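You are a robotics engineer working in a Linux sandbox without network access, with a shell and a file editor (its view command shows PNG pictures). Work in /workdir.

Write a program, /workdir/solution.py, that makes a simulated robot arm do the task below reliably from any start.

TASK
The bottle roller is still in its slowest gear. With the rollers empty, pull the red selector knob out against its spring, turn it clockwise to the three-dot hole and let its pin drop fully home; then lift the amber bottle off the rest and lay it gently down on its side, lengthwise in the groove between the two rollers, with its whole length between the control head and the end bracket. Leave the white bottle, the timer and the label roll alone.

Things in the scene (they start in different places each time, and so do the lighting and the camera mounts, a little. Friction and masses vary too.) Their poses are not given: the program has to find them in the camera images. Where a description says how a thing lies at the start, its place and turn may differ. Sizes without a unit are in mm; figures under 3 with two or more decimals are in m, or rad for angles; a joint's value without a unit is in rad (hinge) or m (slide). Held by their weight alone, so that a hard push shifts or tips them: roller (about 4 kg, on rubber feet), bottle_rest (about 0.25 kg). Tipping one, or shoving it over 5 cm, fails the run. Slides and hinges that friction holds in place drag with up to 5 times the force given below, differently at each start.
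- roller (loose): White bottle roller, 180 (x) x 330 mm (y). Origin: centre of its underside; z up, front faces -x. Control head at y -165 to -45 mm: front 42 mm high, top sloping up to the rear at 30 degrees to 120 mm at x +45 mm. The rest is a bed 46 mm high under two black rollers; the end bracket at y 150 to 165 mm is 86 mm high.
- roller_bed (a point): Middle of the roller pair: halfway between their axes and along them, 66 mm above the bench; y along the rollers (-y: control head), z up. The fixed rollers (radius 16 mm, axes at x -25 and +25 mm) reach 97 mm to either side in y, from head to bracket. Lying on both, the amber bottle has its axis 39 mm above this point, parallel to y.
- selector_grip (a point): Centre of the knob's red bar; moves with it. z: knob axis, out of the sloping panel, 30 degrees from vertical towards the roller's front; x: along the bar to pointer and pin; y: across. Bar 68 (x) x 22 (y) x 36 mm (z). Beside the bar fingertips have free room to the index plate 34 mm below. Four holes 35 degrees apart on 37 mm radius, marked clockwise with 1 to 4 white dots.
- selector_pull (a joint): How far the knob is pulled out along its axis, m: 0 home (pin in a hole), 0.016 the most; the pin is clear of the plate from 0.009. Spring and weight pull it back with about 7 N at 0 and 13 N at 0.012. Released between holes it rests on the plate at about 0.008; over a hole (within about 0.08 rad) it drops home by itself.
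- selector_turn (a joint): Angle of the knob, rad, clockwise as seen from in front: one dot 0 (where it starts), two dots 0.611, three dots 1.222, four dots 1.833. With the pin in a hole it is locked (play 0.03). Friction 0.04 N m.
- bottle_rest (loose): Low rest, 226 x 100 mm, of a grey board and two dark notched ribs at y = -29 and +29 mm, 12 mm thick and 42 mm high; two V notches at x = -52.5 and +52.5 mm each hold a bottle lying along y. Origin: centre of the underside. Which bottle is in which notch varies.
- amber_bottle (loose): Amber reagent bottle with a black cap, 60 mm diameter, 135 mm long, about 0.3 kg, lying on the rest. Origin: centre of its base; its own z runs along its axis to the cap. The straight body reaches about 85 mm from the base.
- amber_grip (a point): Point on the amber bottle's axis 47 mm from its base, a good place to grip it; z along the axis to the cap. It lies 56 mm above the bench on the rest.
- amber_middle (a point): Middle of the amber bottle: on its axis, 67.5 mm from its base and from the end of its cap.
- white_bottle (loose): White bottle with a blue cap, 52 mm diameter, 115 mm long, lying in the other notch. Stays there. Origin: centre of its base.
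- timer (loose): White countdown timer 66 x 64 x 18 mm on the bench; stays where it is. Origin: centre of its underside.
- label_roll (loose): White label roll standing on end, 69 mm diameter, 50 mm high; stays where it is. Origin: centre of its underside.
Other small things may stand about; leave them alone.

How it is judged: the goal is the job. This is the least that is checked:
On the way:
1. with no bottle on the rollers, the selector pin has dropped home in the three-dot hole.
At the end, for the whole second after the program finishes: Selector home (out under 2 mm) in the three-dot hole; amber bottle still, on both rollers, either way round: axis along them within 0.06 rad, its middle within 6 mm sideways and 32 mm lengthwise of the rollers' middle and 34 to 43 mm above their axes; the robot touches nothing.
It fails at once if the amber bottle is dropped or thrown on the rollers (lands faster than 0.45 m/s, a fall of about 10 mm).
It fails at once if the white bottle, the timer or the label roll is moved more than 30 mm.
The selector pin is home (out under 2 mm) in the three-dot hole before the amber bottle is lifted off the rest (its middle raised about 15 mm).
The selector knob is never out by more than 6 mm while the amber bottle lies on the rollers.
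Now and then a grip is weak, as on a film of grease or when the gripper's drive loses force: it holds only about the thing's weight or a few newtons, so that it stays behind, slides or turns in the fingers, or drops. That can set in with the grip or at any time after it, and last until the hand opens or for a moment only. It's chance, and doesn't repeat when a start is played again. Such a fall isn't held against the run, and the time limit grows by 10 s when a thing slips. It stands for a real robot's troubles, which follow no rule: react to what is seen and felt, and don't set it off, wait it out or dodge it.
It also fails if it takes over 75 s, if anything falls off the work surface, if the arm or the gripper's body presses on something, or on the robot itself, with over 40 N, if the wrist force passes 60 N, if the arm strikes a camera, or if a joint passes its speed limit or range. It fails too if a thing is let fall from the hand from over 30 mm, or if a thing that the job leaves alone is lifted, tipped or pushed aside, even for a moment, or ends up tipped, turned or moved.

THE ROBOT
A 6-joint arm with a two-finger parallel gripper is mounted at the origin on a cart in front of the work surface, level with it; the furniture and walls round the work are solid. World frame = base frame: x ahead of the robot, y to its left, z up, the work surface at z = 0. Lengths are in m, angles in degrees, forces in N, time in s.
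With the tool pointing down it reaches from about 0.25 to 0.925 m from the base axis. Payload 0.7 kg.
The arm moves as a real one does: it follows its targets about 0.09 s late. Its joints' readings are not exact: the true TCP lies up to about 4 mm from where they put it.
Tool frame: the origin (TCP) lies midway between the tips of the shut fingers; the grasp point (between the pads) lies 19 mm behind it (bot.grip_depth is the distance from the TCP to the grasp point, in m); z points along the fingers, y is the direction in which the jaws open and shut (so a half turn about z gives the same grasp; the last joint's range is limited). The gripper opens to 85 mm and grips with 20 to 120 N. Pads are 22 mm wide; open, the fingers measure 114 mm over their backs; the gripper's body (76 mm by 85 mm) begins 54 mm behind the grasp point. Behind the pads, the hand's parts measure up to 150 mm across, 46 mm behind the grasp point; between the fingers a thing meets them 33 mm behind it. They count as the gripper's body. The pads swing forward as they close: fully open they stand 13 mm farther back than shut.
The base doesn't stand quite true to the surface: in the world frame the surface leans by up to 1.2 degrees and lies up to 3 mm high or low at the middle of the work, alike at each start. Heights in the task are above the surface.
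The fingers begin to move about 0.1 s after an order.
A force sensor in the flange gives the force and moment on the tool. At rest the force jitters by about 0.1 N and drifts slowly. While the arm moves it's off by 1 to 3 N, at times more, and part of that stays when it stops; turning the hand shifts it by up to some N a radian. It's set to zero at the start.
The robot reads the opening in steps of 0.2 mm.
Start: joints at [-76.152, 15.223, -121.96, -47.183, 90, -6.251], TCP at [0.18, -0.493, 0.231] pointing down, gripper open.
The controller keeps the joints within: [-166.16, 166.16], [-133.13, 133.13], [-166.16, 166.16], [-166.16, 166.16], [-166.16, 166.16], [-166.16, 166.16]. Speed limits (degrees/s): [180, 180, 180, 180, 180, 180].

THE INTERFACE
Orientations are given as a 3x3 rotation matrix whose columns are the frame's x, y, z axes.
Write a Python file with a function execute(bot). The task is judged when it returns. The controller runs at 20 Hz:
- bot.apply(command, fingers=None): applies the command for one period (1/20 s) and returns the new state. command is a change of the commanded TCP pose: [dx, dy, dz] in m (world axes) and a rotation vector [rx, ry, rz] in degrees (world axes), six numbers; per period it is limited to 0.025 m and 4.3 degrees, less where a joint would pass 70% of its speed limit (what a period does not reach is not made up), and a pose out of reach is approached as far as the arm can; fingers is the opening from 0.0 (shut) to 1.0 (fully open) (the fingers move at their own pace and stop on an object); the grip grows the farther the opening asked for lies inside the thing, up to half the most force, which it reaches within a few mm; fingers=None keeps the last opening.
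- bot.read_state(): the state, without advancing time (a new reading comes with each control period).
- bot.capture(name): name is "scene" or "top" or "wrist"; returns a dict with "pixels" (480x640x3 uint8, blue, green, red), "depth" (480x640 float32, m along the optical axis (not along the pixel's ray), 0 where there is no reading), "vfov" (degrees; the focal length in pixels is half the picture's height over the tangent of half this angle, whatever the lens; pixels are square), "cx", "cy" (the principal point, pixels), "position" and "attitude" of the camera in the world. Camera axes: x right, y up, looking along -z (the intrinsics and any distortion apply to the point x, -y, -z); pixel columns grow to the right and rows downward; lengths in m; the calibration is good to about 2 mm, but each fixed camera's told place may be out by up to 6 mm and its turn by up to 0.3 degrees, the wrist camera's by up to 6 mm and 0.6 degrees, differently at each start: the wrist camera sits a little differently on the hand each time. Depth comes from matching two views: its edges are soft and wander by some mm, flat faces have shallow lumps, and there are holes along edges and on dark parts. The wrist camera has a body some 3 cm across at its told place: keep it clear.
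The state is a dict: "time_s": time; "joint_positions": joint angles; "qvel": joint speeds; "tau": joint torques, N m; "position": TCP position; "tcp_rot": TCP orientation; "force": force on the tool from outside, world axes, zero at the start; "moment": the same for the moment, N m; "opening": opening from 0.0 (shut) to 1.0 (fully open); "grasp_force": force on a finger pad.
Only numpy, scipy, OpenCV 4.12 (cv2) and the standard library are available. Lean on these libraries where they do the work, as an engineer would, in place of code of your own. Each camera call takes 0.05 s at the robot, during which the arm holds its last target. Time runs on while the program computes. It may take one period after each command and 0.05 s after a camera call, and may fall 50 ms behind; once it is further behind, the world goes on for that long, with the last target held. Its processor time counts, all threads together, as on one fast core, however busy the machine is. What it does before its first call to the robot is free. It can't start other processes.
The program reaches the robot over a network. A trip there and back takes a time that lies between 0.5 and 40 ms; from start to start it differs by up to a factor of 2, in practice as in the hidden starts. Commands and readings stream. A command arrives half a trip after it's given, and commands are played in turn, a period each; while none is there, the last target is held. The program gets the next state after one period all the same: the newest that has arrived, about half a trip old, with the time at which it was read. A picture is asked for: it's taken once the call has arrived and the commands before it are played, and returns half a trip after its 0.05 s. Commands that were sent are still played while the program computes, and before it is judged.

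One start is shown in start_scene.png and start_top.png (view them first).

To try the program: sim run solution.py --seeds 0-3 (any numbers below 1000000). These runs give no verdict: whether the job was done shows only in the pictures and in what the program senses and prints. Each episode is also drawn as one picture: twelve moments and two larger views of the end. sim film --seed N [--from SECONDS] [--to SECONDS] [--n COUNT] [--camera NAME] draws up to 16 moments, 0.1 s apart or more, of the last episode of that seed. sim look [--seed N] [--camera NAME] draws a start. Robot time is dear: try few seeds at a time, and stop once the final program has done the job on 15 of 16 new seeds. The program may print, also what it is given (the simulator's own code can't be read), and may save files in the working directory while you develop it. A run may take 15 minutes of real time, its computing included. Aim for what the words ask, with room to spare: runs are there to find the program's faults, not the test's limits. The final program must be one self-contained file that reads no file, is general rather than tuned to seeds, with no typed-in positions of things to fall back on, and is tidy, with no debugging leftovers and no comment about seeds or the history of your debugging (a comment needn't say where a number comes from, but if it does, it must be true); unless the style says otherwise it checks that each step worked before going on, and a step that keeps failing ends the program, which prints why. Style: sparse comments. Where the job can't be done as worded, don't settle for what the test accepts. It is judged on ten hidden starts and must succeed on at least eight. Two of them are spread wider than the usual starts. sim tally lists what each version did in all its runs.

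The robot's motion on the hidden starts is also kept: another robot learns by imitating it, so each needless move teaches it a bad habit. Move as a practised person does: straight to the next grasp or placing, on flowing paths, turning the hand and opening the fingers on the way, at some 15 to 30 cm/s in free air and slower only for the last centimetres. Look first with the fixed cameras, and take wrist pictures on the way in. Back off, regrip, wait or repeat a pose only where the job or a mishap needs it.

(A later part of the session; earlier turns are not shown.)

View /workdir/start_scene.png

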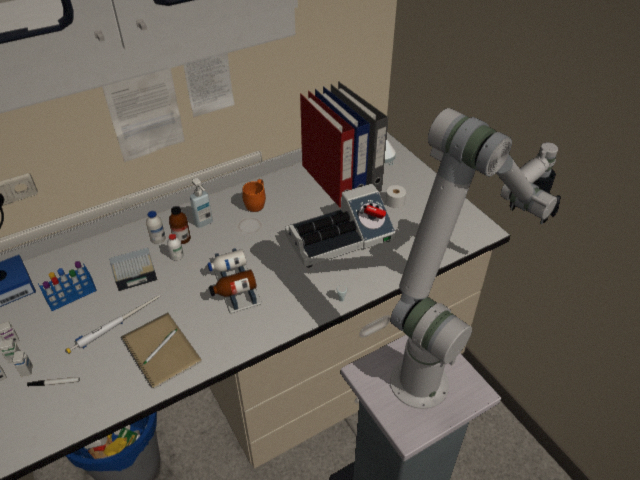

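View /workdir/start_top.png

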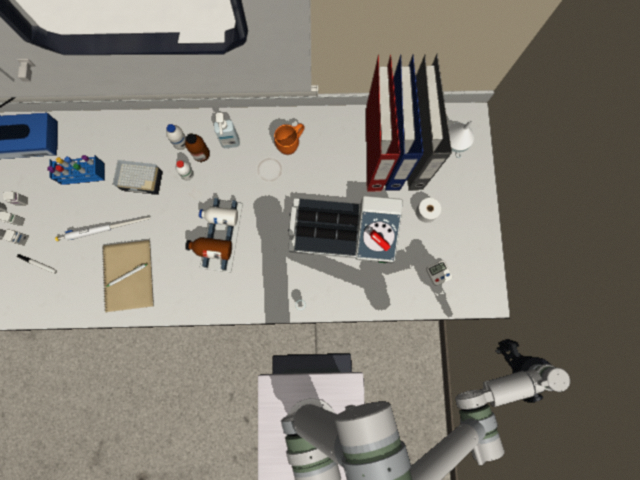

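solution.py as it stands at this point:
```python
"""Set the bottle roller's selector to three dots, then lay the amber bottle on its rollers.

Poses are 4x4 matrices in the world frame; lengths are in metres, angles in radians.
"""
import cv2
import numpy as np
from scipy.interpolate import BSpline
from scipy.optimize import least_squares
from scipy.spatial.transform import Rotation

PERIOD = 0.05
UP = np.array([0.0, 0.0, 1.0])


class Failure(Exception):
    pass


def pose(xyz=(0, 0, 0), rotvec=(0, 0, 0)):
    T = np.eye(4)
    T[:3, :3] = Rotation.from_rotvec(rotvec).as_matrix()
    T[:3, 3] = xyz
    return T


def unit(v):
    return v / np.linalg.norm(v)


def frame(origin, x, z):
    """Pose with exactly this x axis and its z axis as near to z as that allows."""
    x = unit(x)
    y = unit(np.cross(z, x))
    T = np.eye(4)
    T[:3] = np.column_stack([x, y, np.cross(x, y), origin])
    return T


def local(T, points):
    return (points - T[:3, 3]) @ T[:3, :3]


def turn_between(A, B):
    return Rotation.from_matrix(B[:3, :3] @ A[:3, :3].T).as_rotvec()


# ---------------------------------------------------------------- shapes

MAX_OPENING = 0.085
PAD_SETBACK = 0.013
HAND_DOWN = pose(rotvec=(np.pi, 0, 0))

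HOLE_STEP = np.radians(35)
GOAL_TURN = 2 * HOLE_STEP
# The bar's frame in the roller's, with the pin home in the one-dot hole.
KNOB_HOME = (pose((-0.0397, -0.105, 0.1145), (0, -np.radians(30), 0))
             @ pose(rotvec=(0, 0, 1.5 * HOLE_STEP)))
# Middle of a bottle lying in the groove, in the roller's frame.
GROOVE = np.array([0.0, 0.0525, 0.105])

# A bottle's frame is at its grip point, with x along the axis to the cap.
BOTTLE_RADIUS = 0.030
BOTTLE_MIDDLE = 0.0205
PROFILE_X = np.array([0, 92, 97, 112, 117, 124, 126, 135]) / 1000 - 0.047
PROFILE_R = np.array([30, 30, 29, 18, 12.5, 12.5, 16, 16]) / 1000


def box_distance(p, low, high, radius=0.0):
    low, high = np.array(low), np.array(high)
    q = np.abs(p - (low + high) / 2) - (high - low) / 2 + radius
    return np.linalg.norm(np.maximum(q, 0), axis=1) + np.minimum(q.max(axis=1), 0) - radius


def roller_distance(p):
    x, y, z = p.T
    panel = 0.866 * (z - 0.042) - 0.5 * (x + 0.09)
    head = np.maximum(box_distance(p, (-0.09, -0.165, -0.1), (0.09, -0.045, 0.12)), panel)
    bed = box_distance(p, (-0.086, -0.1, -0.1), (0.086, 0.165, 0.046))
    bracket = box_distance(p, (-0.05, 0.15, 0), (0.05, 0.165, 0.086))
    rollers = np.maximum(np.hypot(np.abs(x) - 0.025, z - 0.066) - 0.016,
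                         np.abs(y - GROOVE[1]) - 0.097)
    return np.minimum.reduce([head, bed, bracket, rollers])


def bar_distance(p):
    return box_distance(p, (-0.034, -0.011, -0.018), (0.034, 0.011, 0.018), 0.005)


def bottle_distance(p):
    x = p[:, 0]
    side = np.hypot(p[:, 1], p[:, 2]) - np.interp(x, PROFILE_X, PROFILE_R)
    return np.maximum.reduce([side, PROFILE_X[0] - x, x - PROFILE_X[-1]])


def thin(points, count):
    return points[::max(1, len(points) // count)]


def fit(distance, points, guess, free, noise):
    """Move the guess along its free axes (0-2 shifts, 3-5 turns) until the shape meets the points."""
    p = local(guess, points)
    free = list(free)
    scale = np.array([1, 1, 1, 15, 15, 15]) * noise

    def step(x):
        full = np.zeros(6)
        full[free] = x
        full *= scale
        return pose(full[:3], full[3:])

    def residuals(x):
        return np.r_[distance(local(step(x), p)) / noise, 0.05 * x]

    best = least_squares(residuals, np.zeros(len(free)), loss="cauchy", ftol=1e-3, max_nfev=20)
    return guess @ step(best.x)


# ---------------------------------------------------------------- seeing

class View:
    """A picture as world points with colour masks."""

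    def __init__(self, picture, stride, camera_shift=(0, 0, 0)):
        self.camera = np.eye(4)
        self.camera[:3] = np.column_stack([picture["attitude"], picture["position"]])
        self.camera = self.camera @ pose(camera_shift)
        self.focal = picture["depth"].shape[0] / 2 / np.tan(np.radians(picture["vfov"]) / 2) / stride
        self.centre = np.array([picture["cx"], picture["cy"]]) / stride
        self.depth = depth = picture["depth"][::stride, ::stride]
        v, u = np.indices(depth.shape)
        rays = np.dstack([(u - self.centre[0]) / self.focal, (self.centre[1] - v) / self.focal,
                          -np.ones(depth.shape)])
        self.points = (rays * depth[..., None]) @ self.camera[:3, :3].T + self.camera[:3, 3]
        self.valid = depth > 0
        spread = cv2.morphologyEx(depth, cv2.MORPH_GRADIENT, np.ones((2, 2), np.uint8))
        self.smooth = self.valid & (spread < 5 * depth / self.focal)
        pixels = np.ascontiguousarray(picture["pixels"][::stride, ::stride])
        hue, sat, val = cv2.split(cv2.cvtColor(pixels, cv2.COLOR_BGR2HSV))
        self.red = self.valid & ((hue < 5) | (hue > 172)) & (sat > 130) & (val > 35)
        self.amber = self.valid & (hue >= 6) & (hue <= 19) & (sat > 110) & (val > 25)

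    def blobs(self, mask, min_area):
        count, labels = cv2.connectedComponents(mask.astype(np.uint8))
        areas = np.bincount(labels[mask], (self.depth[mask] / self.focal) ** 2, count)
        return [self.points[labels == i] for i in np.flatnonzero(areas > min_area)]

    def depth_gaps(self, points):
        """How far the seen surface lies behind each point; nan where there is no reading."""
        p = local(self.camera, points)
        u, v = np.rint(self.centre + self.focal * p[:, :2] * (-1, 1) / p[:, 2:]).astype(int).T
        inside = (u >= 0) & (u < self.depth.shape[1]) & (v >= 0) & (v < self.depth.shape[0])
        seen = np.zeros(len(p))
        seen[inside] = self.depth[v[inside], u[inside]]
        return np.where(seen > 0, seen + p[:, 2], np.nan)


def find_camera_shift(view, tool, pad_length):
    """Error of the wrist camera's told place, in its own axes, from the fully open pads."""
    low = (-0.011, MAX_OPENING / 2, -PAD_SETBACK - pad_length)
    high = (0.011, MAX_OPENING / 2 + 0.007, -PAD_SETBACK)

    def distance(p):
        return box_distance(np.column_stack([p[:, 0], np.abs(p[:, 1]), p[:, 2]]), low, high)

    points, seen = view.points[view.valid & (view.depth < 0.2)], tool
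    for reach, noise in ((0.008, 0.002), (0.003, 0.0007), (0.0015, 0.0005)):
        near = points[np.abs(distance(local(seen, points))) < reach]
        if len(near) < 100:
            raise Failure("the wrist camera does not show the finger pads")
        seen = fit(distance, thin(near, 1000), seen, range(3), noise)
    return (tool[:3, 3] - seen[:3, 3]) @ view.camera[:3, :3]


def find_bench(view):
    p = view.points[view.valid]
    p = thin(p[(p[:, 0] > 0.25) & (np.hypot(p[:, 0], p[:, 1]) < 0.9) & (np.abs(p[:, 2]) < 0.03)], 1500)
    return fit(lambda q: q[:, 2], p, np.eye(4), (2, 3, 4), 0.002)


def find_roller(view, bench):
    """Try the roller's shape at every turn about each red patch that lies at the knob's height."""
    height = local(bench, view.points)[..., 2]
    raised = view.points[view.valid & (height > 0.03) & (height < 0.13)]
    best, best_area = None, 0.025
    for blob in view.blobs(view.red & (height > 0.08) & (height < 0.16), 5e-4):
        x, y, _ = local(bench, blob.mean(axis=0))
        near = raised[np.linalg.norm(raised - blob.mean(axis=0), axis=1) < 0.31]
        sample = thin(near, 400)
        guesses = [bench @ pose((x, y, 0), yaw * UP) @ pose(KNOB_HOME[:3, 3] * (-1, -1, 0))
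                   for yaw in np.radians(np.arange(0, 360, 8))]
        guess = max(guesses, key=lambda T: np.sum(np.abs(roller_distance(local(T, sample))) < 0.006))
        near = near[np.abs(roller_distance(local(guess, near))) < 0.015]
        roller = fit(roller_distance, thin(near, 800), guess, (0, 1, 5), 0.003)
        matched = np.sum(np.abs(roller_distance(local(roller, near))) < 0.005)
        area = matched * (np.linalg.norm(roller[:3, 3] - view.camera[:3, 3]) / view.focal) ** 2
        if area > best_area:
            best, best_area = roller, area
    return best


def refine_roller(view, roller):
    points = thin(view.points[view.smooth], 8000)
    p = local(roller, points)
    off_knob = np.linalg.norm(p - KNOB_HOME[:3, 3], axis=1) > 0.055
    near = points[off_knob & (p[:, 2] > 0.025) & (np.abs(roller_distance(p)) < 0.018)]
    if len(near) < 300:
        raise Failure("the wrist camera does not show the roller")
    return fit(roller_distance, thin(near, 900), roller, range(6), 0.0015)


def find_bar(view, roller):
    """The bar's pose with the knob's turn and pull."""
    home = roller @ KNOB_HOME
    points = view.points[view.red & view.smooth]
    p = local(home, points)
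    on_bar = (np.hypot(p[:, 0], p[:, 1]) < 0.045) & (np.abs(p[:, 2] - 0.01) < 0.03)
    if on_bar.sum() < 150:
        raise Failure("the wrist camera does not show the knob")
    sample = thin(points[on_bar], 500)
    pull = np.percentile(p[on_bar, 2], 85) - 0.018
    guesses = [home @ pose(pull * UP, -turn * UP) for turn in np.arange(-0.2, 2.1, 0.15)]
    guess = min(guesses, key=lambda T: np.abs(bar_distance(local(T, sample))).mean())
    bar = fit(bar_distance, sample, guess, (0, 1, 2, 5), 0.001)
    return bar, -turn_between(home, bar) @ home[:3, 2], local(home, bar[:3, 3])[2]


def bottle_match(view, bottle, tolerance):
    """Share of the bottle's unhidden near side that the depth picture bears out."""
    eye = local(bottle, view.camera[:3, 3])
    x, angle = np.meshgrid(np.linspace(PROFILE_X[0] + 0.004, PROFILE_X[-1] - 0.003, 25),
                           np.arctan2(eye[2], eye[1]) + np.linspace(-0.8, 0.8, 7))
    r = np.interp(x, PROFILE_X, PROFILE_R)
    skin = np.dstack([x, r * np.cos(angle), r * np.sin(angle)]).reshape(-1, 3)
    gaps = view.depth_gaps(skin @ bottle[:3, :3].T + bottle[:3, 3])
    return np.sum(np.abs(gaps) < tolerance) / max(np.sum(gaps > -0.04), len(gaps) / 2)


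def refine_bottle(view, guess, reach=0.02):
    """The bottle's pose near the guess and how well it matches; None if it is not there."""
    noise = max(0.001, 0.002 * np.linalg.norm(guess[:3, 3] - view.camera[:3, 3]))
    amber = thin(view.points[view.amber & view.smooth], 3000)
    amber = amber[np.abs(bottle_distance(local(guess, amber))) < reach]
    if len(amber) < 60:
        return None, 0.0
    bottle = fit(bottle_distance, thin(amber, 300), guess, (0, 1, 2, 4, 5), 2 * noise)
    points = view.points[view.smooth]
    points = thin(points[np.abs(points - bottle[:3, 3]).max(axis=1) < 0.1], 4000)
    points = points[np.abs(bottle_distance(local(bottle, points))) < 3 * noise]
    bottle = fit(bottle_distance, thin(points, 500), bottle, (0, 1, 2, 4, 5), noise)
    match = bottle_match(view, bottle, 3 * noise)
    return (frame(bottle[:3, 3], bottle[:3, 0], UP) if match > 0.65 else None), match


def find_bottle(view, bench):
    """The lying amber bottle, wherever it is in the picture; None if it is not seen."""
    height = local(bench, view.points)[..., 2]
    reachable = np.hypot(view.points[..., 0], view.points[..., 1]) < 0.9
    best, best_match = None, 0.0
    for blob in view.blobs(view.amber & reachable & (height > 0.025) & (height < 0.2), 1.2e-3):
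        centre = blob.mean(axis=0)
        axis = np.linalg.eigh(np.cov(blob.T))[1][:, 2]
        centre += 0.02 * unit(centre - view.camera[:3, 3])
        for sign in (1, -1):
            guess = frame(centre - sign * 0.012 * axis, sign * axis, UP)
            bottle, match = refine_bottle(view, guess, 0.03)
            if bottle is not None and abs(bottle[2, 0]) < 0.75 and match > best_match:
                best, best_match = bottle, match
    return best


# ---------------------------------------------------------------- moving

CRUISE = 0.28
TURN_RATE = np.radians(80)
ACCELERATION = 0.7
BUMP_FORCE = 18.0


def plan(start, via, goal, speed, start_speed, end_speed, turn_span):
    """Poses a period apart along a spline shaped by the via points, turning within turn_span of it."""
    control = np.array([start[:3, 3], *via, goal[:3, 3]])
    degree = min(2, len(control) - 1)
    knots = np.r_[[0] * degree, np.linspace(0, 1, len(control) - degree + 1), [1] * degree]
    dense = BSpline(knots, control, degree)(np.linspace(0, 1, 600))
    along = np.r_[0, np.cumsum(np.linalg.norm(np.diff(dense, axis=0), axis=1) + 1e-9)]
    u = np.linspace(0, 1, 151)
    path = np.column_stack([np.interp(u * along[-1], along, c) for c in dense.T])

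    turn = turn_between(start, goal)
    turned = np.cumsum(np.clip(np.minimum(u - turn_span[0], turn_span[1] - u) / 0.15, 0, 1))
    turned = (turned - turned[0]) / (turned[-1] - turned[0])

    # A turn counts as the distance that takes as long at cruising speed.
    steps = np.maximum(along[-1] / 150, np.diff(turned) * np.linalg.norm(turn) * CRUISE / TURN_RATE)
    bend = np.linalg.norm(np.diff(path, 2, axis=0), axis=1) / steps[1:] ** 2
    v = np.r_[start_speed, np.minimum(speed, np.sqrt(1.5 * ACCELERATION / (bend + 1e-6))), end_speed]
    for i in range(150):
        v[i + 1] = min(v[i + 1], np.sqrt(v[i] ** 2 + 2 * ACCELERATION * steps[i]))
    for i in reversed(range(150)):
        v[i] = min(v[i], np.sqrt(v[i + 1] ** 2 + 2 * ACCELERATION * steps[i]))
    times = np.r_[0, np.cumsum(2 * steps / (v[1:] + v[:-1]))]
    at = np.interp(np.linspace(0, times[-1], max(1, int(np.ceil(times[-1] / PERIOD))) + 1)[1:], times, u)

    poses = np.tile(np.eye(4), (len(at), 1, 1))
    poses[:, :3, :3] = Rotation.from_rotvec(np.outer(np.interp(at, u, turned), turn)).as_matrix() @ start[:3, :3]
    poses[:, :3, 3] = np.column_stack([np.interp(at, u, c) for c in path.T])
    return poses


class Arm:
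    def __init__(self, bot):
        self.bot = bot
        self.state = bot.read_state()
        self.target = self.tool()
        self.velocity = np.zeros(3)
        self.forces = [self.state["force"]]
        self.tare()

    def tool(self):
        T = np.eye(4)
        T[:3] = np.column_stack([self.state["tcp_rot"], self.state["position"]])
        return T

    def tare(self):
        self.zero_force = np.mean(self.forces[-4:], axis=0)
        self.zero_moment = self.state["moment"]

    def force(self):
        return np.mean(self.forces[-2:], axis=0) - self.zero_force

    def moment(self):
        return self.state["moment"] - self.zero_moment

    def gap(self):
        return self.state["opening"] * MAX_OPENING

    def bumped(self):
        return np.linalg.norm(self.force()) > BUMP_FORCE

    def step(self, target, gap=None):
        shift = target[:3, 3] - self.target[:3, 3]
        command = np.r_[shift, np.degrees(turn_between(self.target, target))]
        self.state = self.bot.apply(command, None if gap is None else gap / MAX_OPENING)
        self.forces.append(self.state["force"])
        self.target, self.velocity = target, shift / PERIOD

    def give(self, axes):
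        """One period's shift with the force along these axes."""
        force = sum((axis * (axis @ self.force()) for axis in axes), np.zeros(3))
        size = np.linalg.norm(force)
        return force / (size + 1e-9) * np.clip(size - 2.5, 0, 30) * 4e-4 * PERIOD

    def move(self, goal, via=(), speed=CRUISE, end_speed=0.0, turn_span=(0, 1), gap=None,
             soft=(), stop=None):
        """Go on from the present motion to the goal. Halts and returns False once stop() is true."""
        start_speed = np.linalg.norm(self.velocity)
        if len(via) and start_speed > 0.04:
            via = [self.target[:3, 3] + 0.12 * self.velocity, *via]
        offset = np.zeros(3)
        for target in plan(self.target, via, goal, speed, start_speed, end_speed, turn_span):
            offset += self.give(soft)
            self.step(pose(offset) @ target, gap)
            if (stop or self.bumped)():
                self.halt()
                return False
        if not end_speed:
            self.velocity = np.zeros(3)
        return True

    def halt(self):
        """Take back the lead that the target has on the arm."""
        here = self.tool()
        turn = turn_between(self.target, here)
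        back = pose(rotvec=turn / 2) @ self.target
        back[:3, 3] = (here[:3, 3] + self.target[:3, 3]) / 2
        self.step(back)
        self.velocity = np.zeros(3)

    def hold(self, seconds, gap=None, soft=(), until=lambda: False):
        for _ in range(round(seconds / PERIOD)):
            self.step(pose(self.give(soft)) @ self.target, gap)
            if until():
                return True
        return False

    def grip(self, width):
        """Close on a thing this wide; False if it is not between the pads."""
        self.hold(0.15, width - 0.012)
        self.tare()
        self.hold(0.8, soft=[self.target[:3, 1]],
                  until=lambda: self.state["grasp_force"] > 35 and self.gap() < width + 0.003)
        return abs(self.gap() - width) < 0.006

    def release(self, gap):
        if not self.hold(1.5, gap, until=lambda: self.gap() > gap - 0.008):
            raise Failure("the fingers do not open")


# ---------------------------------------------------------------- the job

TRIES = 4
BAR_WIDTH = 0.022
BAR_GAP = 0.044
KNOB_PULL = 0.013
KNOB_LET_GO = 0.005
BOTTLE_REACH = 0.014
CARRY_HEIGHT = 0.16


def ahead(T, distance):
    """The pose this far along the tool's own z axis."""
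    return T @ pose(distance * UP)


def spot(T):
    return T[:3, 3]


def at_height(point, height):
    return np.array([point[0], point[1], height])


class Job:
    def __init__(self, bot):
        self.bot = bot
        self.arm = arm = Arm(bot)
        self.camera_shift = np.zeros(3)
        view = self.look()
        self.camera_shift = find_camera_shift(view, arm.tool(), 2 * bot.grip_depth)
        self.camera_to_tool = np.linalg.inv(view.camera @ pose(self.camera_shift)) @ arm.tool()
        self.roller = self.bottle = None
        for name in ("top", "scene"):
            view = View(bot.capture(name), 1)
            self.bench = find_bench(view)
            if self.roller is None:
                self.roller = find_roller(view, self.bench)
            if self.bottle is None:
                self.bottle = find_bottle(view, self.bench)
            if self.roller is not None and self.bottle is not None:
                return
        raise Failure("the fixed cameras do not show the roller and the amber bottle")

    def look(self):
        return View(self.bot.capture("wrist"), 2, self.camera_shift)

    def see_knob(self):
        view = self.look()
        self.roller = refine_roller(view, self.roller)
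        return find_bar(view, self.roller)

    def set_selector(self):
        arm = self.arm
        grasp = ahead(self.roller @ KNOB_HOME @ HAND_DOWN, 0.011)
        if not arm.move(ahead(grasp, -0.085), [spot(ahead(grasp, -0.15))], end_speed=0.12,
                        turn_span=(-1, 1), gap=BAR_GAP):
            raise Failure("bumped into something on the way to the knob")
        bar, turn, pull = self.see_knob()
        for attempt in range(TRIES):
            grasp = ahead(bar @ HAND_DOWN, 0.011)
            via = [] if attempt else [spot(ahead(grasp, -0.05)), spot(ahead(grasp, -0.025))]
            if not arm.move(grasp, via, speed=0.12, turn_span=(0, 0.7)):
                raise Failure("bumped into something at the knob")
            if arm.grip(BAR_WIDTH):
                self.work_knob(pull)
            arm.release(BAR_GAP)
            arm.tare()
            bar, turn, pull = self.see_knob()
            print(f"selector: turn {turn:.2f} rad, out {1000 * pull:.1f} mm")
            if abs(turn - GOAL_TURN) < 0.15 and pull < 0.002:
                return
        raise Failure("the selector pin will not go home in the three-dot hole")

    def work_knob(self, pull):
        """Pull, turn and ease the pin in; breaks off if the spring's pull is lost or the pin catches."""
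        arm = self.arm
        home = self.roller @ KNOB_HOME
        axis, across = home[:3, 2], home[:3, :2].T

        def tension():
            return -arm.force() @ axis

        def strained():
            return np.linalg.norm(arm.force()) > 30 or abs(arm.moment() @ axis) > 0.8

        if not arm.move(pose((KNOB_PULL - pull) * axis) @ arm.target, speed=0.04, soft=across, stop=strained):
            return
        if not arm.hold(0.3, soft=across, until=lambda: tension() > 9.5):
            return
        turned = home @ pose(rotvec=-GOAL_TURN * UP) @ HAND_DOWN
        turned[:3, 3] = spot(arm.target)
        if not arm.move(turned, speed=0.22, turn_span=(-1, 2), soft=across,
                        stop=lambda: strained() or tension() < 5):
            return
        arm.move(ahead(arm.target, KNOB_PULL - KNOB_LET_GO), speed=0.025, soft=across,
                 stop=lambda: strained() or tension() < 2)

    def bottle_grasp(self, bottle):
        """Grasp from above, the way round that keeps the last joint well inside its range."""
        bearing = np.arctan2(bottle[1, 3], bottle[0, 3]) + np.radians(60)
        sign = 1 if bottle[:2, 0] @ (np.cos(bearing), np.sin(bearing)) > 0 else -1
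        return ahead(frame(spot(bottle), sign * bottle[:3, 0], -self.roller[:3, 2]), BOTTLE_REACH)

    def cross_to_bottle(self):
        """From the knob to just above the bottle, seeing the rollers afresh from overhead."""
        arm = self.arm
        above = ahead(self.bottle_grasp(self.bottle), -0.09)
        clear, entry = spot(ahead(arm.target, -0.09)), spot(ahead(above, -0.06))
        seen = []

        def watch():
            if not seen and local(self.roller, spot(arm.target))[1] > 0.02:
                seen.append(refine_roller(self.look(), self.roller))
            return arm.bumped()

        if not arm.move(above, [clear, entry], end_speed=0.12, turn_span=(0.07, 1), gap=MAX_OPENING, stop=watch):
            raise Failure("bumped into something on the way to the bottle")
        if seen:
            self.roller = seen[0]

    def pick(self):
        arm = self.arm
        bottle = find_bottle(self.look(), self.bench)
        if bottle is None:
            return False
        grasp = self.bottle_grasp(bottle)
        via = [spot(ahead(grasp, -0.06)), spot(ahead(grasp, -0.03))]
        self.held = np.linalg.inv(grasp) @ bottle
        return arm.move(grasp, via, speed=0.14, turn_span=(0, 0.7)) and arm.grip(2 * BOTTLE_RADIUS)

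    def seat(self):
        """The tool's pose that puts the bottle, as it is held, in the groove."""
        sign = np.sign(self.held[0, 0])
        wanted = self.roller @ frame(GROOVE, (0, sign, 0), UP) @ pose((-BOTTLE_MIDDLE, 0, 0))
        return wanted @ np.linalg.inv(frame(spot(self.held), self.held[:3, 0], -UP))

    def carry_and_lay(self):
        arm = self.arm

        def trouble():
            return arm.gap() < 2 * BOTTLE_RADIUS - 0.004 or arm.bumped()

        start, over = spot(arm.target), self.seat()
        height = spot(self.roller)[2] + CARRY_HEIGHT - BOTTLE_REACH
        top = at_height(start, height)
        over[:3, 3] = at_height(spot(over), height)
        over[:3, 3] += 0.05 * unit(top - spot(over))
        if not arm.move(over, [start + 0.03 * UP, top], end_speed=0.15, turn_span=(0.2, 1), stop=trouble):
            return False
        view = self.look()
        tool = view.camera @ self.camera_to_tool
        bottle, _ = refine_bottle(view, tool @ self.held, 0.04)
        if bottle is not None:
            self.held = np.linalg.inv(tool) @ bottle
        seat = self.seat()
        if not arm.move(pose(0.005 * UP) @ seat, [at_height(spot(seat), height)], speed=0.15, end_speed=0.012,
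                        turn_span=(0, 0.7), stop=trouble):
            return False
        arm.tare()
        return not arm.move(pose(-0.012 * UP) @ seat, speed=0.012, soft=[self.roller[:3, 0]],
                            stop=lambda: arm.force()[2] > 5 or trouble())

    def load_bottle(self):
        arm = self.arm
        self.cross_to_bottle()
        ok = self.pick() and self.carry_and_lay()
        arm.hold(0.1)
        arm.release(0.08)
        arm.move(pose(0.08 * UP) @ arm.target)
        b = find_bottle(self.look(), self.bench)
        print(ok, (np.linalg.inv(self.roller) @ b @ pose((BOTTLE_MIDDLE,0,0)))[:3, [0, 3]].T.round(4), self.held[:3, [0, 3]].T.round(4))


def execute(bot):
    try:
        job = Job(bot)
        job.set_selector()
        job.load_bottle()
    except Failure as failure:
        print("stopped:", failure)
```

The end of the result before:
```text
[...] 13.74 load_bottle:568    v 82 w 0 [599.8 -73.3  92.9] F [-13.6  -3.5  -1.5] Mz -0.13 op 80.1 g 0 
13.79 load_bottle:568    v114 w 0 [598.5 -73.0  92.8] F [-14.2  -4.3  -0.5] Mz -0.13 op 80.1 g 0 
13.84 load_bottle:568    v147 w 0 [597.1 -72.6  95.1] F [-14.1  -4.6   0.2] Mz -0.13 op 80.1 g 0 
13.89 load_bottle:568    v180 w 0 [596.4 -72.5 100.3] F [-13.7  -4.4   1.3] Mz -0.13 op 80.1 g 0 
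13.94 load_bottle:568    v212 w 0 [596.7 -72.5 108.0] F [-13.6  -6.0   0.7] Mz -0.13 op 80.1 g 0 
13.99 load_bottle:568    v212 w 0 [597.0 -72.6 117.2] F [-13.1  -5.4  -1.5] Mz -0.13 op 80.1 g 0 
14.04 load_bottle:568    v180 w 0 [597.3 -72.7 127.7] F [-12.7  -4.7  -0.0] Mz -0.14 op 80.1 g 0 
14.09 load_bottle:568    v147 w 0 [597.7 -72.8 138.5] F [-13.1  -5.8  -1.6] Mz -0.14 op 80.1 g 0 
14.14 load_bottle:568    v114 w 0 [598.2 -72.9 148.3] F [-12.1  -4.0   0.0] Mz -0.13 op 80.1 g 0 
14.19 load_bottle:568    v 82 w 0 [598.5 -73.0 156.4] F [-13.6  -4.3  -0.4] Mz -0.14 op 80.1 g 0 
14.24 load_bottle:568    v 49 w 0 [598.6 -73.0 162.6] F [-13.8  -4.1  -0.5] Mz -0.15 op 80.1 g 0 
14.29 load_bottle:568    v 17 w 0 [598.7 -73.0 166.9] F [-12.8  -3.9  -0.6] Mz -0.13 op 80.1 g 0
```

```bash
cd /workdir; python3 - <<'E'
s=open('solution.py').read()
def rep(a,b):
    global s
    assert s.count(a)==1,a
    s=s.replace(a,b)
rep("BUMP_FORCE = 18.0","BUMP_FORCE = 14.0")
rep("""    def bumped(self):
        return np.linalg.norm(self.force()) > BUMP_FORCE
""","""    def bumped(self):
        \"\"\"A sudden force; the zero follows the sensor's drift as the hand turns.\"\"\"
        self.zero_force = self.zero_force + 0.1 * self.force()
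        return np.linalg.norm(self.force()) > BUMP_FORCE
""")
rep('''"""Close on a thing this wide; False if it is not between the pads."""
        self.hold(0.15, width - 0.012)
        self.tare()
        self.hold(0.8, soft=[self.target[:3, 1]],
                  until=lambda: self.state["grasp_force"] > 35 and self.gap() < width + 0.003)
        return abs(self.gap() - width) < 0.006
''','''"""Close on a thing this wide; False unless it is firmly between the pads."""
        self.hold(0.15, width - SQUEEZE)
        self.tare()
        self.hold(0.8, soft=[self.target[:3, 1]],
                  until=lambda: self.state["grasp_force"] > 35 and self.gap() < width + 0.003)
        return abs(self.gap() - width) < 0.006 and self.state["grasp_force"] > 20
''')
rep("BUMP_FORCE = 14.0\n","BUMP_FORCE = 14.0\nSQUEEZE = 0.012\n")
rep('''            raise Failure("the fingers do not open")
''','''            raise Failure("the fingers do not open")
        self.tare()
''')
rep("self.zero_force = np.mean(self.forces[-4:], axis=0)","self.zero_force = np.mean(self.forces[-3:], axis=0)")
rep('''def bottle_distance(p):''','''def hand_distance(p, gap):
    p = np.column_stack([p[:, 0], np.abs(p[:, 1]), p[:, 2]])
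    return np.minimum.reduce([box_distance(p, (-0.011, 0.028, -0.055), (0.011, gap / 2 + 0.015, -0.004)),
                              box_distance(p, (-0.02, -1, -0.1), (0.02, gap / 2 + 0.033, -0.052)),
                              box_distance(p, (-0.038, -1, -0.2), (0.038, 0.043, -0.07))])


def bottle_distance(p):''')
rep("near = points[off_knob & (p[:, 2] > 0.025) & (np.abs(roller_distance(p)) < 0.018)]","near = points[off_knob & (p[:, 2] > 0.025) & (np.abs(roller_distance(p)) < 0.018)]")
rep("""def refine_roller(view, roller):
    points = thin(view.points[view.smooth], 8000)""","""def refine_roller(view, roller):
    points = thin(view.points[view.smooth & ~view.amber], 8000)""")
s=s[:s.index("# ---------------------------------------------------------------- the job")]+'''# ---------------------------------------------------------------- the job

TRIES = 5
BAR_WIDTH = 0.022
BAR_GAP = 0.044
BAR_REACH = 0.011
KNOB_PULL = 0.0125
BOTTLE_REACH = 0.0175
CARRY_HEIGHT = 0.145


def ahead(T, distance):
    """The pose this far along the tool's own z axis."""
    return T @ pose(distance * UP)


def spot(T):
    return T[:3, 3]


def at_height(point, height):
    return np.array([point[0], point[1], height])


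class Job:
    def __init__(self, bot):
        self.bot = bot
        self.arm = arm = Arm(bot)
        view = View(bot.capture("wrist"), 2)
        self.camera_shift = find_camera_shift(view, arm.tool(), 2 * bot.grip_depth)
        self.camera_to_tool = np.linalg.inv(view.camera @ pose(self.camera_shift)) @ arm.tool()
        self.roller = self.bottle = self.held = None
        for name in ("top", "scene"):
            view = self.look(name)
            self.bench = find_bench(view)
            if self.roller is None:
                self.roller = find_roller(view, self.bench)
            if self.bottle is None:
                self.bottle = find_bottle(view, self.bench)
            if self.roller is not None and self.bottle is not None:
                return
        raise Failure("the fixed cameras do not show the roller and the amber bottle")

    def look(self, name="wrist"):
        picture = self.bot.capture(name)
        return View(picture, 2, self.camera_shift) if name == "wrist" else View(picture, 1)

    def travel(self, goal, via=(), **how):
        if not self.arm.move(goal, via, **how):
            raise Failure("the hand bumped into something on its way")

    # -------- selector

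    def see_knob(self):
        view = self.look()
        self.roller = refine_roller(view, self.roller)
        return find_bar(view, self.roller)

    def set_selector(self):
        arm = self.arm
        grasp = ahead(self.roller @ KNOB_HOME @ HAND_DOWN, BAR_REACH)
        self.travel(ahead(grasp, -0.085), [spot(ahead(grasp, -0.15))], end_speed=0.14,
                    turn_span=(-1, 1), gap=BAR_GAP)
        bar, turn, pull = self.see_knob()
        for attempt in range(TRIES):
            grasp = ahead(bar @ HAND_DOWN, BAR_REACH)
            via = [] if attempt else [spot(ahead(grasp, -0.05)), spot(ahead(grasp, -0.025))]
            self.travel(grasp, via, speed=0.14, turn_span=(0, 0.7))
            if arm.grip(BAR_WIDTH):
                self.work_knob(pull)
            arm.release(BAR_GAP)
            bar, turn, pull = self.see_knob()
            print(f"selector turned {turn:.2f} rad, out {1000 * pull:.1f} mm")
            if abs(turn - GOAL_TURN) < 0.15 and pull < 0.002:
                return
        raise Failure("the selector pin will not go home in the three-dot hole")

    def work_knob(self, pull):
        """Pull, turn and ease the pin in; breaks off if the spring's pull is lost or the pin catches."""
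        arm = self.arm
        home = self.roller @ KNOB_HOME
        axis, across = home[:3, 2], home[:3, :2].T
        out = spot(arm.tool()) + (KNOB_PULL - pull) * axis
        tensions = []

        def tension():
            return -arm.force() @ axis

        def strained():
            return np.linalg.norm(arm.force()) > 32 or abs(arm.moment() @ axis) > 0.7

        def slipped():
            tensions.append(tension())
            return tensions[-1] < np.median(tensions[-10:]) - 5

        # The arm yields to the spring, so aim beyond the mark and finish on the measured place.
        beyond = (out - spot(arm.target)) @ axis + 0.002
        if not arm.move(ahead(arm.target, -beyond), speed=0.04, soft=across, stop=strained):
            return
        arm.hold(0.1, soft=across)
        for _ in range(6):
            if tension() < 7 or (out - spot(arm.tool())) @ axis < 0.0012:
                break
            arm.step(ahead(arm.target, -0.0005))
        if tension() < 7:
            return
        turned = home @ pose(rotvec=-GOAL_TURN * UP) @ HAND_DOWN
        turned[:3, 3] = spot(arm.target)
        if arm.move(turned, speed=0.22, turn_span=(-1, 2), soft=across, stop=lambda: slipped() or strained()):
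            arm.move(ahead(arm.target, 0.01), speed=0.03, soft=across, stop=strained)

    # -------- bottle

    def bottle_grasp(self, bottle, roll=0.0, slide=0.0):
        """Grasp from above, the way round that keeps the last joint well inside its range."""
        bearing = np.arctan2(bottle[1, 3], bottle[0, 3]) + np.radians(60)
        sign = 1 if bottle[:2, 0] @ (np.cos(bearing), np.sin(bearing)) > 0 else -1
        centred = frame(spot(bottle) + slide * bottle[:3, 0], sign * bottle[:3, 0], -self.roller[:3, 2])
        return ahead(centred @ pose(rotvec=(roll, 0, 0)), BOTTLE_REACH)

    def free_grasp(self, view, bottle):
        """The plainest grasp and finger gap that keep the hand off the bottle's neighbours."""
        points = view.points[view.smooth]
        points = thin(points[np.abs(points - spot(bottle)).max(axis=1) < 0.12], 4000)
        on_hand = hand_distance(local(view.camera @ self.camera_to_tool, points), MAX_OPENING) < 0.012
        points = points[~on_hand & (bottle_distance(local(bottle, points)) > 0.006)]
        best = None
        for roll in np.radians([0, 15, -15, 30, -30, 45, -45]):
            for slide in (0, 0.015, -0.015, 0.028):
                grasp = self.bottle_grasp(bottle, roll, slide)
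                p = local(grasp, points)
                p[:, 2] = np.minimum(p[:, 2], np.maximum(p[:, 2] + 0.03, -0.03))
                for gap in (MAX_OPENING, 0.07):
                    hits = np.sum(hand_distance(p, gap) < 0.002)
                    if hits < 3:
                        return grasp, gap
                    if best is None or hits < best[0]:
                        best = hits, grasp, gap
        return best[1:]

    def cross_to_bottle(self):
        """From the knob to just above the bottle, seeing the roller afresh from overhead."""
        arm = self.arm
        above = ahead(self.bottle_grasp(self.bottle), -0.095)
        seen = []

        def watch():
            if not seen and local(self.roller, spot(arm.target))[1] > 0.02:
                seen.append(refine_roller(self.look(), self.roller))
            return arm.bumped()

        self.travel(above, [spot(ahead(arm.target, -0.09)), spot(ahead(above, -0.06))], end_speed=0.14,
                    turn_span=(0.07, 1), gap=MAX_OPENING, stop=watch)
        if seen:
            self.roller = seen[0]

    def pick(self):
        """Come down on the bottle that lies below the hand and grip it."""
        arm = self.arm
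        view = self.look()
        bottle = find_bottle(view, self.bench)
        if bottle is None:
            return False
        grasp, gap = self.free_grasp(view, bottle)
        self.held = np.linalg.inv(grasp) @ bottle
        via = [spot(ahead(grasp, -0.07)), spot(ahead(grasp, -0.035))]
        if not arm.move(grasp, via, speed=0.14, turn_span=(0, 0.6), gap=gap):
            return False
        for _ in range(2):
            if arm.grip(2 * BOTTLE_RADIUS):
                return True
            arm.release(gap)
        return False

    def lost(self):
        return self.arm.gap() < 2 * BOTTLE_RADIUS - SQUEEZE + 0.003

    def upset(self):
        return self.arm.bumped() or self.lost()

    def see_held(self):
        """Update how the bottle sits in the fingers; returns its pose."""
        view = self.look()
        tool = view.camera @ self.camera_to_tool
        bottle, _ = refine_bottle(view, tool @ self.held, 0.04)
        if bottle is not None:
            self.held = np.linalg.inv(tool) @ bottle
        return tool @ self.held

    def seat(self):
        """The tool's pose that puts the bottle, as it is held, in the groove."""
        wanted = self.roller @ frame(GROOVE, (0, np.sign(self.held[0, 0]), 0), UP) @ pose((-BOTTLE_MIDDLE, 0, 0))
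        return wanted @ np.linalg.inv(frame(spot(self.held), self.held[:3, 0], -UP))

    def in_groove(self, bottle, slack):
        placed = np.linalg.inv(self.roller) @ bottle @ pose((BOTTLE_MIDDLE, 0, 0))
        return (np.all(np.abs(spot(placed) - GROOVE) < (slack, 0.025, slack))
                and np.hypot(placed[0, 0], placed[2, 0]) < 0.06)

    def carry(self):
        """Lift the bottle and bring it nearly over the groove; False if it is lost."""
        arm = self.arm
        for extra in (0, 0.03, 0.06):
            over = self.seat()
            height = max(spot(self.roller)[2] + CARRY_HEIGHT + extra, spot(arm.target)[2] + 0.04)
            top, end = at_height(spot(arm.target), height), at_height(spot(over), height)
            way = end - top
            over[:3, 3] = end - min(0.07, 0.4 * np.linalg.norm(way)) * unit(way)
            via = [top, top + min(0.12, 0.4 * np.linalg.norm(way)) * unit(way)]
            if arm.move(over, via, end_speed=min(0.17, np.linalg.norm(way)), turn_span=(0.2, 1), stop=self.upset):
                return True
            if self.lost():
                return False
        raise Failure("the bottle keeps catching on something")

    def lay(self):
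        """Lower the bottle until the rollers bear it, or until it is lost."""
        arm = self.arm
        self.see_held()
        for _ in range(TRIES):
            seat = self.seat()
            hover = pose(0.003 * UP) @ seat
            corner = at_height(spot(seat), max(spot(arm.target)[2], spot(hover)[2] + 0.005))
            if arm.move(hover, [corner], speed=0.17, end_speed=0.012, turn_span=(0, 0.7), stop=self.upset):
                arm.tare()
                arm.move(pose(-0.008 * UP) @ seat, speed=0.012, soft=[self.roller[:3, 0]],
                         stop=lambda: arm.force()[2] > 5 or self.lost())
            if self.lost() or self.in_groove(self.see_held(), 0.005):
                return
        raise Failure("the bottle will not settle in the groove")

    def search(self):
        """Where the bottle has come to rest, rising for a wider view if no camera shows it."""
        arm = self.arm
        for height in (0.25, 0.35, None):
            for name in ("wrist", "scene", "top"):
                last = None
                for _ in range(20):
                    bottle = find_bottle(self.look(name), self.bench)
                    if bottle is None:
                        break
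                    if last is not None and np.linalg.norm(spot(bottle) - spot(last)) < 0.004:
                        return bottle
                    last = bottle
                    arm.hold(0.4)
            if height:
                x, y, _ = spot(arm.target)
                self.travel(pose((0.88 * x, 0.88 * y, height) - spot(arm.target)) @ arm.target)
        raise Failure("the amber bottle is nowhere to be seen lying")

    def load_bottle(self):
        arm = self.arm
        self.cross_to_bottle()
        for _ in range(TRIES):
            if self.pick() and self.carry():
                self.lay()
            arm.release(max(arm.gap(), 0.074))
            rise = np.clip(spot(self.roller)[2] + 0.16 - spot(arm.target)[2], 0.01, 0.09)
            arm.move(ahead(arm.target, -rise), stop=lambda: False)
            view = self.look()
            bottle = find_bottle(view, self.bench)
            if bottle is None or not self.in_groove(bottle, 0.006):
                bottle = self.search()
            if self.in_groove(bottle, 0.006):
                print("the amber bottle lies in the groove")
                return
            print("the amber bottle is not in the groove; picking it up again")
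            above = ahead(self.bottle_grasp(bottle), -0.095)
            height = max(spot(arm.target)[2], spot(above)[2], spot(self.roller)[2] + 0.16)
            far = np.linalg.norm((spot(above) - spot(arm.target))[:2]) > 0.05
            via = [at_height(spot(arm.target), height), at_height(spot(above), height)] if far else []
            self.travel(above, via, gap=MAX_OPENING)
        raise Failure("the amber bottle could not be laid in the groove")


def execute(bot):
    try:
        job = Job(bot)
        job.set_selector()
        job.load_bottle()
    except Failure as failure:
        print("stopped:", failure)
'''
open('solution.py','w').write(s)
d=open('devtail.py').read()
d+='''
np.set_printoptions(suppress=True,precision=1)
def _wrap(name,fn):
    o=getattr(Job,name)
    def w(self,*a):
        r=o(self,*a); print('  t%.1f'%self.arm.state['time_s'],name,*fn(self,a,r)); return r
    setattr(Job,name,w)
_wrap('see_held',lambda s,a,r:(s.held[:3,3]*1e3,np.degrees(s.held[1:3,0])))
def _g(s,a,r):
    p=np.linalg.inv(s.roller)@a[0]@pose((BOTTLE_MIDDLE,0,0)); return (spot(p)-GROOVE)*1e3,np.degrees(p[[0,2],0]),r
_wrap('in_groove',_g)
_wrap('free_grasp',lambda s,a,r:(spot(r[0])*1e3,np.degrees(r[0][2,:2]),r[1],(spot(a[1])-spot(s.bottle))*1e3))
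'''
open('devtail.py','w').write(d)
E
cat solution.py devtail.py > dev.py; sim run dev.py --seeds 2-9 | grep -v drawn
```

```text
seed 2: ran (14.8 s, 0.17 s of it while the program computed)
  peaks (forces smoothed over 0.04 s; joint_speed as a share of its limit): {'wrist_N': 15.96, 'joint_speed': 0.34}
  printed:
    selector turned 1.21 rad, out -0.4 mm
      t8.3 free_grasp [525.8 271.9  37.1] [ 0.3 -0.7] 0.085 [-8.  -2.3 -7.3]
      t11.1 see_held [ -0.1   0.2 -16.4] [-0.   0.2]
      t12.5 see_held [ -0.1   0.1 -16.5] [-0.1  0.3]
      t12.5 in_groove [ 0.6 -0.8 -0.4] [-0.  -0.1] True
      t13.4 in_groove [-1.8 -0.9 -2.6] [-0.3 -0.3] True
      t13.4 in_groove [-1.8 -0.9 -2.6] [-0.3 -0.3] True
    the amber bottle lies in the groove
    log 28388173
seed 3: ran (14.56 s, 0.17 s of it while the program computed)
  peaks (forces smoothed over 0.04 s; joint_speed as a share of its limit): {'wrist_N': 15.49, 'joint_speed': 0.34}
  printed:
    selector turned 1.21 rad, out -0.5 mm
      t8.2 free_grasp [617.9 188.7  40. ] [ 0.5 -0.6] 0.085 [-3.1  5.9  0.4]
      t10.8 see_held [  0.7   0.  -17.4] [-0.1  0.3]
      t12.2 see_held [  0.7  -0.1 -17.4] [0.1 0.3]
      t12.2 in_groove [ 0.2 -0.9 -1.3] [ 0.2 -0.1] True
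      t13.2 in_groove [-0.4 -1.  -1.6] [ 0.1 -0.1] True
      t13.2 in_groove [-0.4 -1.  -1.6] [ 0.1 -0.1] True
    the amber bottle lies in the groove
    log 29912717
seed 4: ran (15.94 s, 0.17 s of it while the program computed)
  peaks (forces smoothed over 0.04 s; joint_speed as a share of its limit): {'wrist_N': 15.44, 'joint_speed': 0.34}
  printed:
    selector turned 1.19 rad, out -0.7 mm
      t8.5 free_grasp [584.4 296.3  34.4] [ 0.3 -0.9] 0.085 [ 0.8  0.4 -7.9]
      t11.3 see_held [ -1.6   0.1 -16.2] [-4.4  0.8]
      t12.6 see_held [ -1.7  -0.1 -14.9] [-0.3  1.5]
      t12.6 in_groove [ 2.6 -0.9  0.3] [ 4.1 -0.7] False
      t13.7 see_held [ -1.9  -0.1 -15. ] [-0.3  2.5]
      t13.7 in_groove [ 1.  -0.4 -0.8] [ 0.  -0.9] True
      t14.6 in_groove [-2.8 -0.5 -3.2] [ 0.2 -0.5] True
      t14.6 in_groove [-2.8 -0.5 -3.2] [ 0.2 -0.5] True
    the amber bottle lies in the groove
    log 29976906
seed 5: ran (14.81 s, 0.17 s of it while the program computed)
  peaks (forces smoothed over 0.04 s; joint_speed as a share of its limit): {'wrist_N': 15.58, 'joint_speed': 0.34}
  printed:
    selector turned 1.23 rad, out -0.6 mm
      t8.3 free_grasp [433.6 260.1  37.7] [ 0.6 -0.6] 0.085 [-3.4 -0.3 -2.9]
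      t11.1 see_held [  0.3  -0.  -16. ] [-0.   0.4]
      t12.5 see_held [  0.5  -0.1 -16.1] [0.2 0.8]
      t12.5 in_groove [ 0.6 -0.5 -1. ] [ 0.3 -0.3] True
      t13.4 in_groove [-1.7 -0.5 -2.9] [ 0.3 -0.4] True
      t13.4 in_groove [-1.7 -0.5 -2.9] [ 0.3 -0.4] True
    the amber bottle lies in the groove
    log 27421689
seed 6: ran (14.88 s, 0.13 s of it while the program computed)
  peaks (forces smoothed over 0.04 s; joint_speed as a share of its limit): {'wrist_N': 16.28, 'joint_speed': 0.33}
  printed:
    selector turned 1.19 rad, out -0.6 mm
      t8.3 free_grasp [615.8 268.   41.3] [ 0.5 -0.6] 0.085 [-4.5  2.8 -0.8]
      t11.1 see_held [  0.4   0.1 -14.6] [0.1 1.2]
      t12.6 see_held [  0.5  -0.  -14.7] [0.1 1.1]
      t12.6 in_groove [ 0.3 -1.  -1.5] [0.  0.1] True
      t13.5 in_groove [-0.4 -0.9 -1.9] [-0.6 -0. ] True
      t13.5 in_groove [-0.4 -0.9 -1.9] [-0.6 -0. ] True
    the amber bottle lies in the groove
    log 28199767
seed 7: ran (14.65 s, 0.14 s of it while the program computed)
  peaks (forces smoothed over 0.04 s; joint_speed as a share of its limit): {'wrist_N': 15.78, 'joint_speed': 0.33}
  printed:
    selector turned 1.21 rad, out -0.7 mm
      t8.2 free_grasp [552.7 262.9  41.7] [ 0.3 -0.8] 0.085 [-2.7 -3.  -3.3]
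      t10.8 see_held [  1.2  -0.  -17.1] [-0.1  0.3]
      t12.3 see_held [  1.2  -0.2 -17.1] [0.1 0.3]
      t12.3 in_groove [ 0.7 -0.8 -1.5] [0.2 0.1] True
      t13.3 in_groove [ 0.7 -1.  -1.5] [0.2 0. ] True
      t13.3 in_groove [ 0.7 -1.  -1.5] [0.2 0. ] True
    the amber bottle lies in the groove
    log 29889915
seed 8: ran (14.91 s, 0.13 s of it while the program computed)
  peaks (forces smoothed over 0.04 s; joint_speed as a share of its limit): {'wrist_N': 18.17, 'joint_speed': 0.34}
  printed:
    selector turned 1.22 rad, out -0.4 mm
      t8.4 free_grasp [568.1 332.7  42.2] [ 0.5 -0.4] 0.085 [-1.3  1.  -3.1]
      t11.1 see_held [  0.4   0.1 -18. ] [0.2 0.2]
      t12.6 see_held [  0.7   0.  -18.1] [0.2 0.4]
      t12.6 in_groove [ 0.3 -0.2 -0.9] [-0.  -0.1] True
      t13.5 in_groove [ 0.1 -0.3 -1.5] [ 0.5 -0. ] True
      t13.5 in_groove [ 0.1 -0.3 -1.5] [ 0.5 -0. ] True
    the amber bottle lies in the groove
    log 27308080
seed 9: ran (14.59 s, 0.17 s of it while the program computed)
  peaks (forces smoothed over 0.04 s; joint_speed as a share of its limit): {'wrist_N': 14.12, 'joint_speed': 0.38}
  printed:
    selector turned 1.22 rad, out -0.3 mm
      t8.2 free_grasp [598.8 210.2  40.6] [ 0.9 -0.2] 0.085 [-11.6  -1.3   4.4]
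      t10.9 see_held [ -0.1  -0.  -18. ] [0.1 0.2]
      t12.3 see_held [ -0.2  -0.  -18. ] [-0.  -0.1]
      t12.3 in_groove [ 0.4 -0.5 -0.5] [-0.2  0.3] True
      t13.2 in_groove [-0.7  0.  -1.8] [0.7 0.2] True
      t13.2 in_groove [-0.7  0.  -1.8] [0.7 0.2] True
    the amber bottle lies in the groove
    log 27181559
8 run
```

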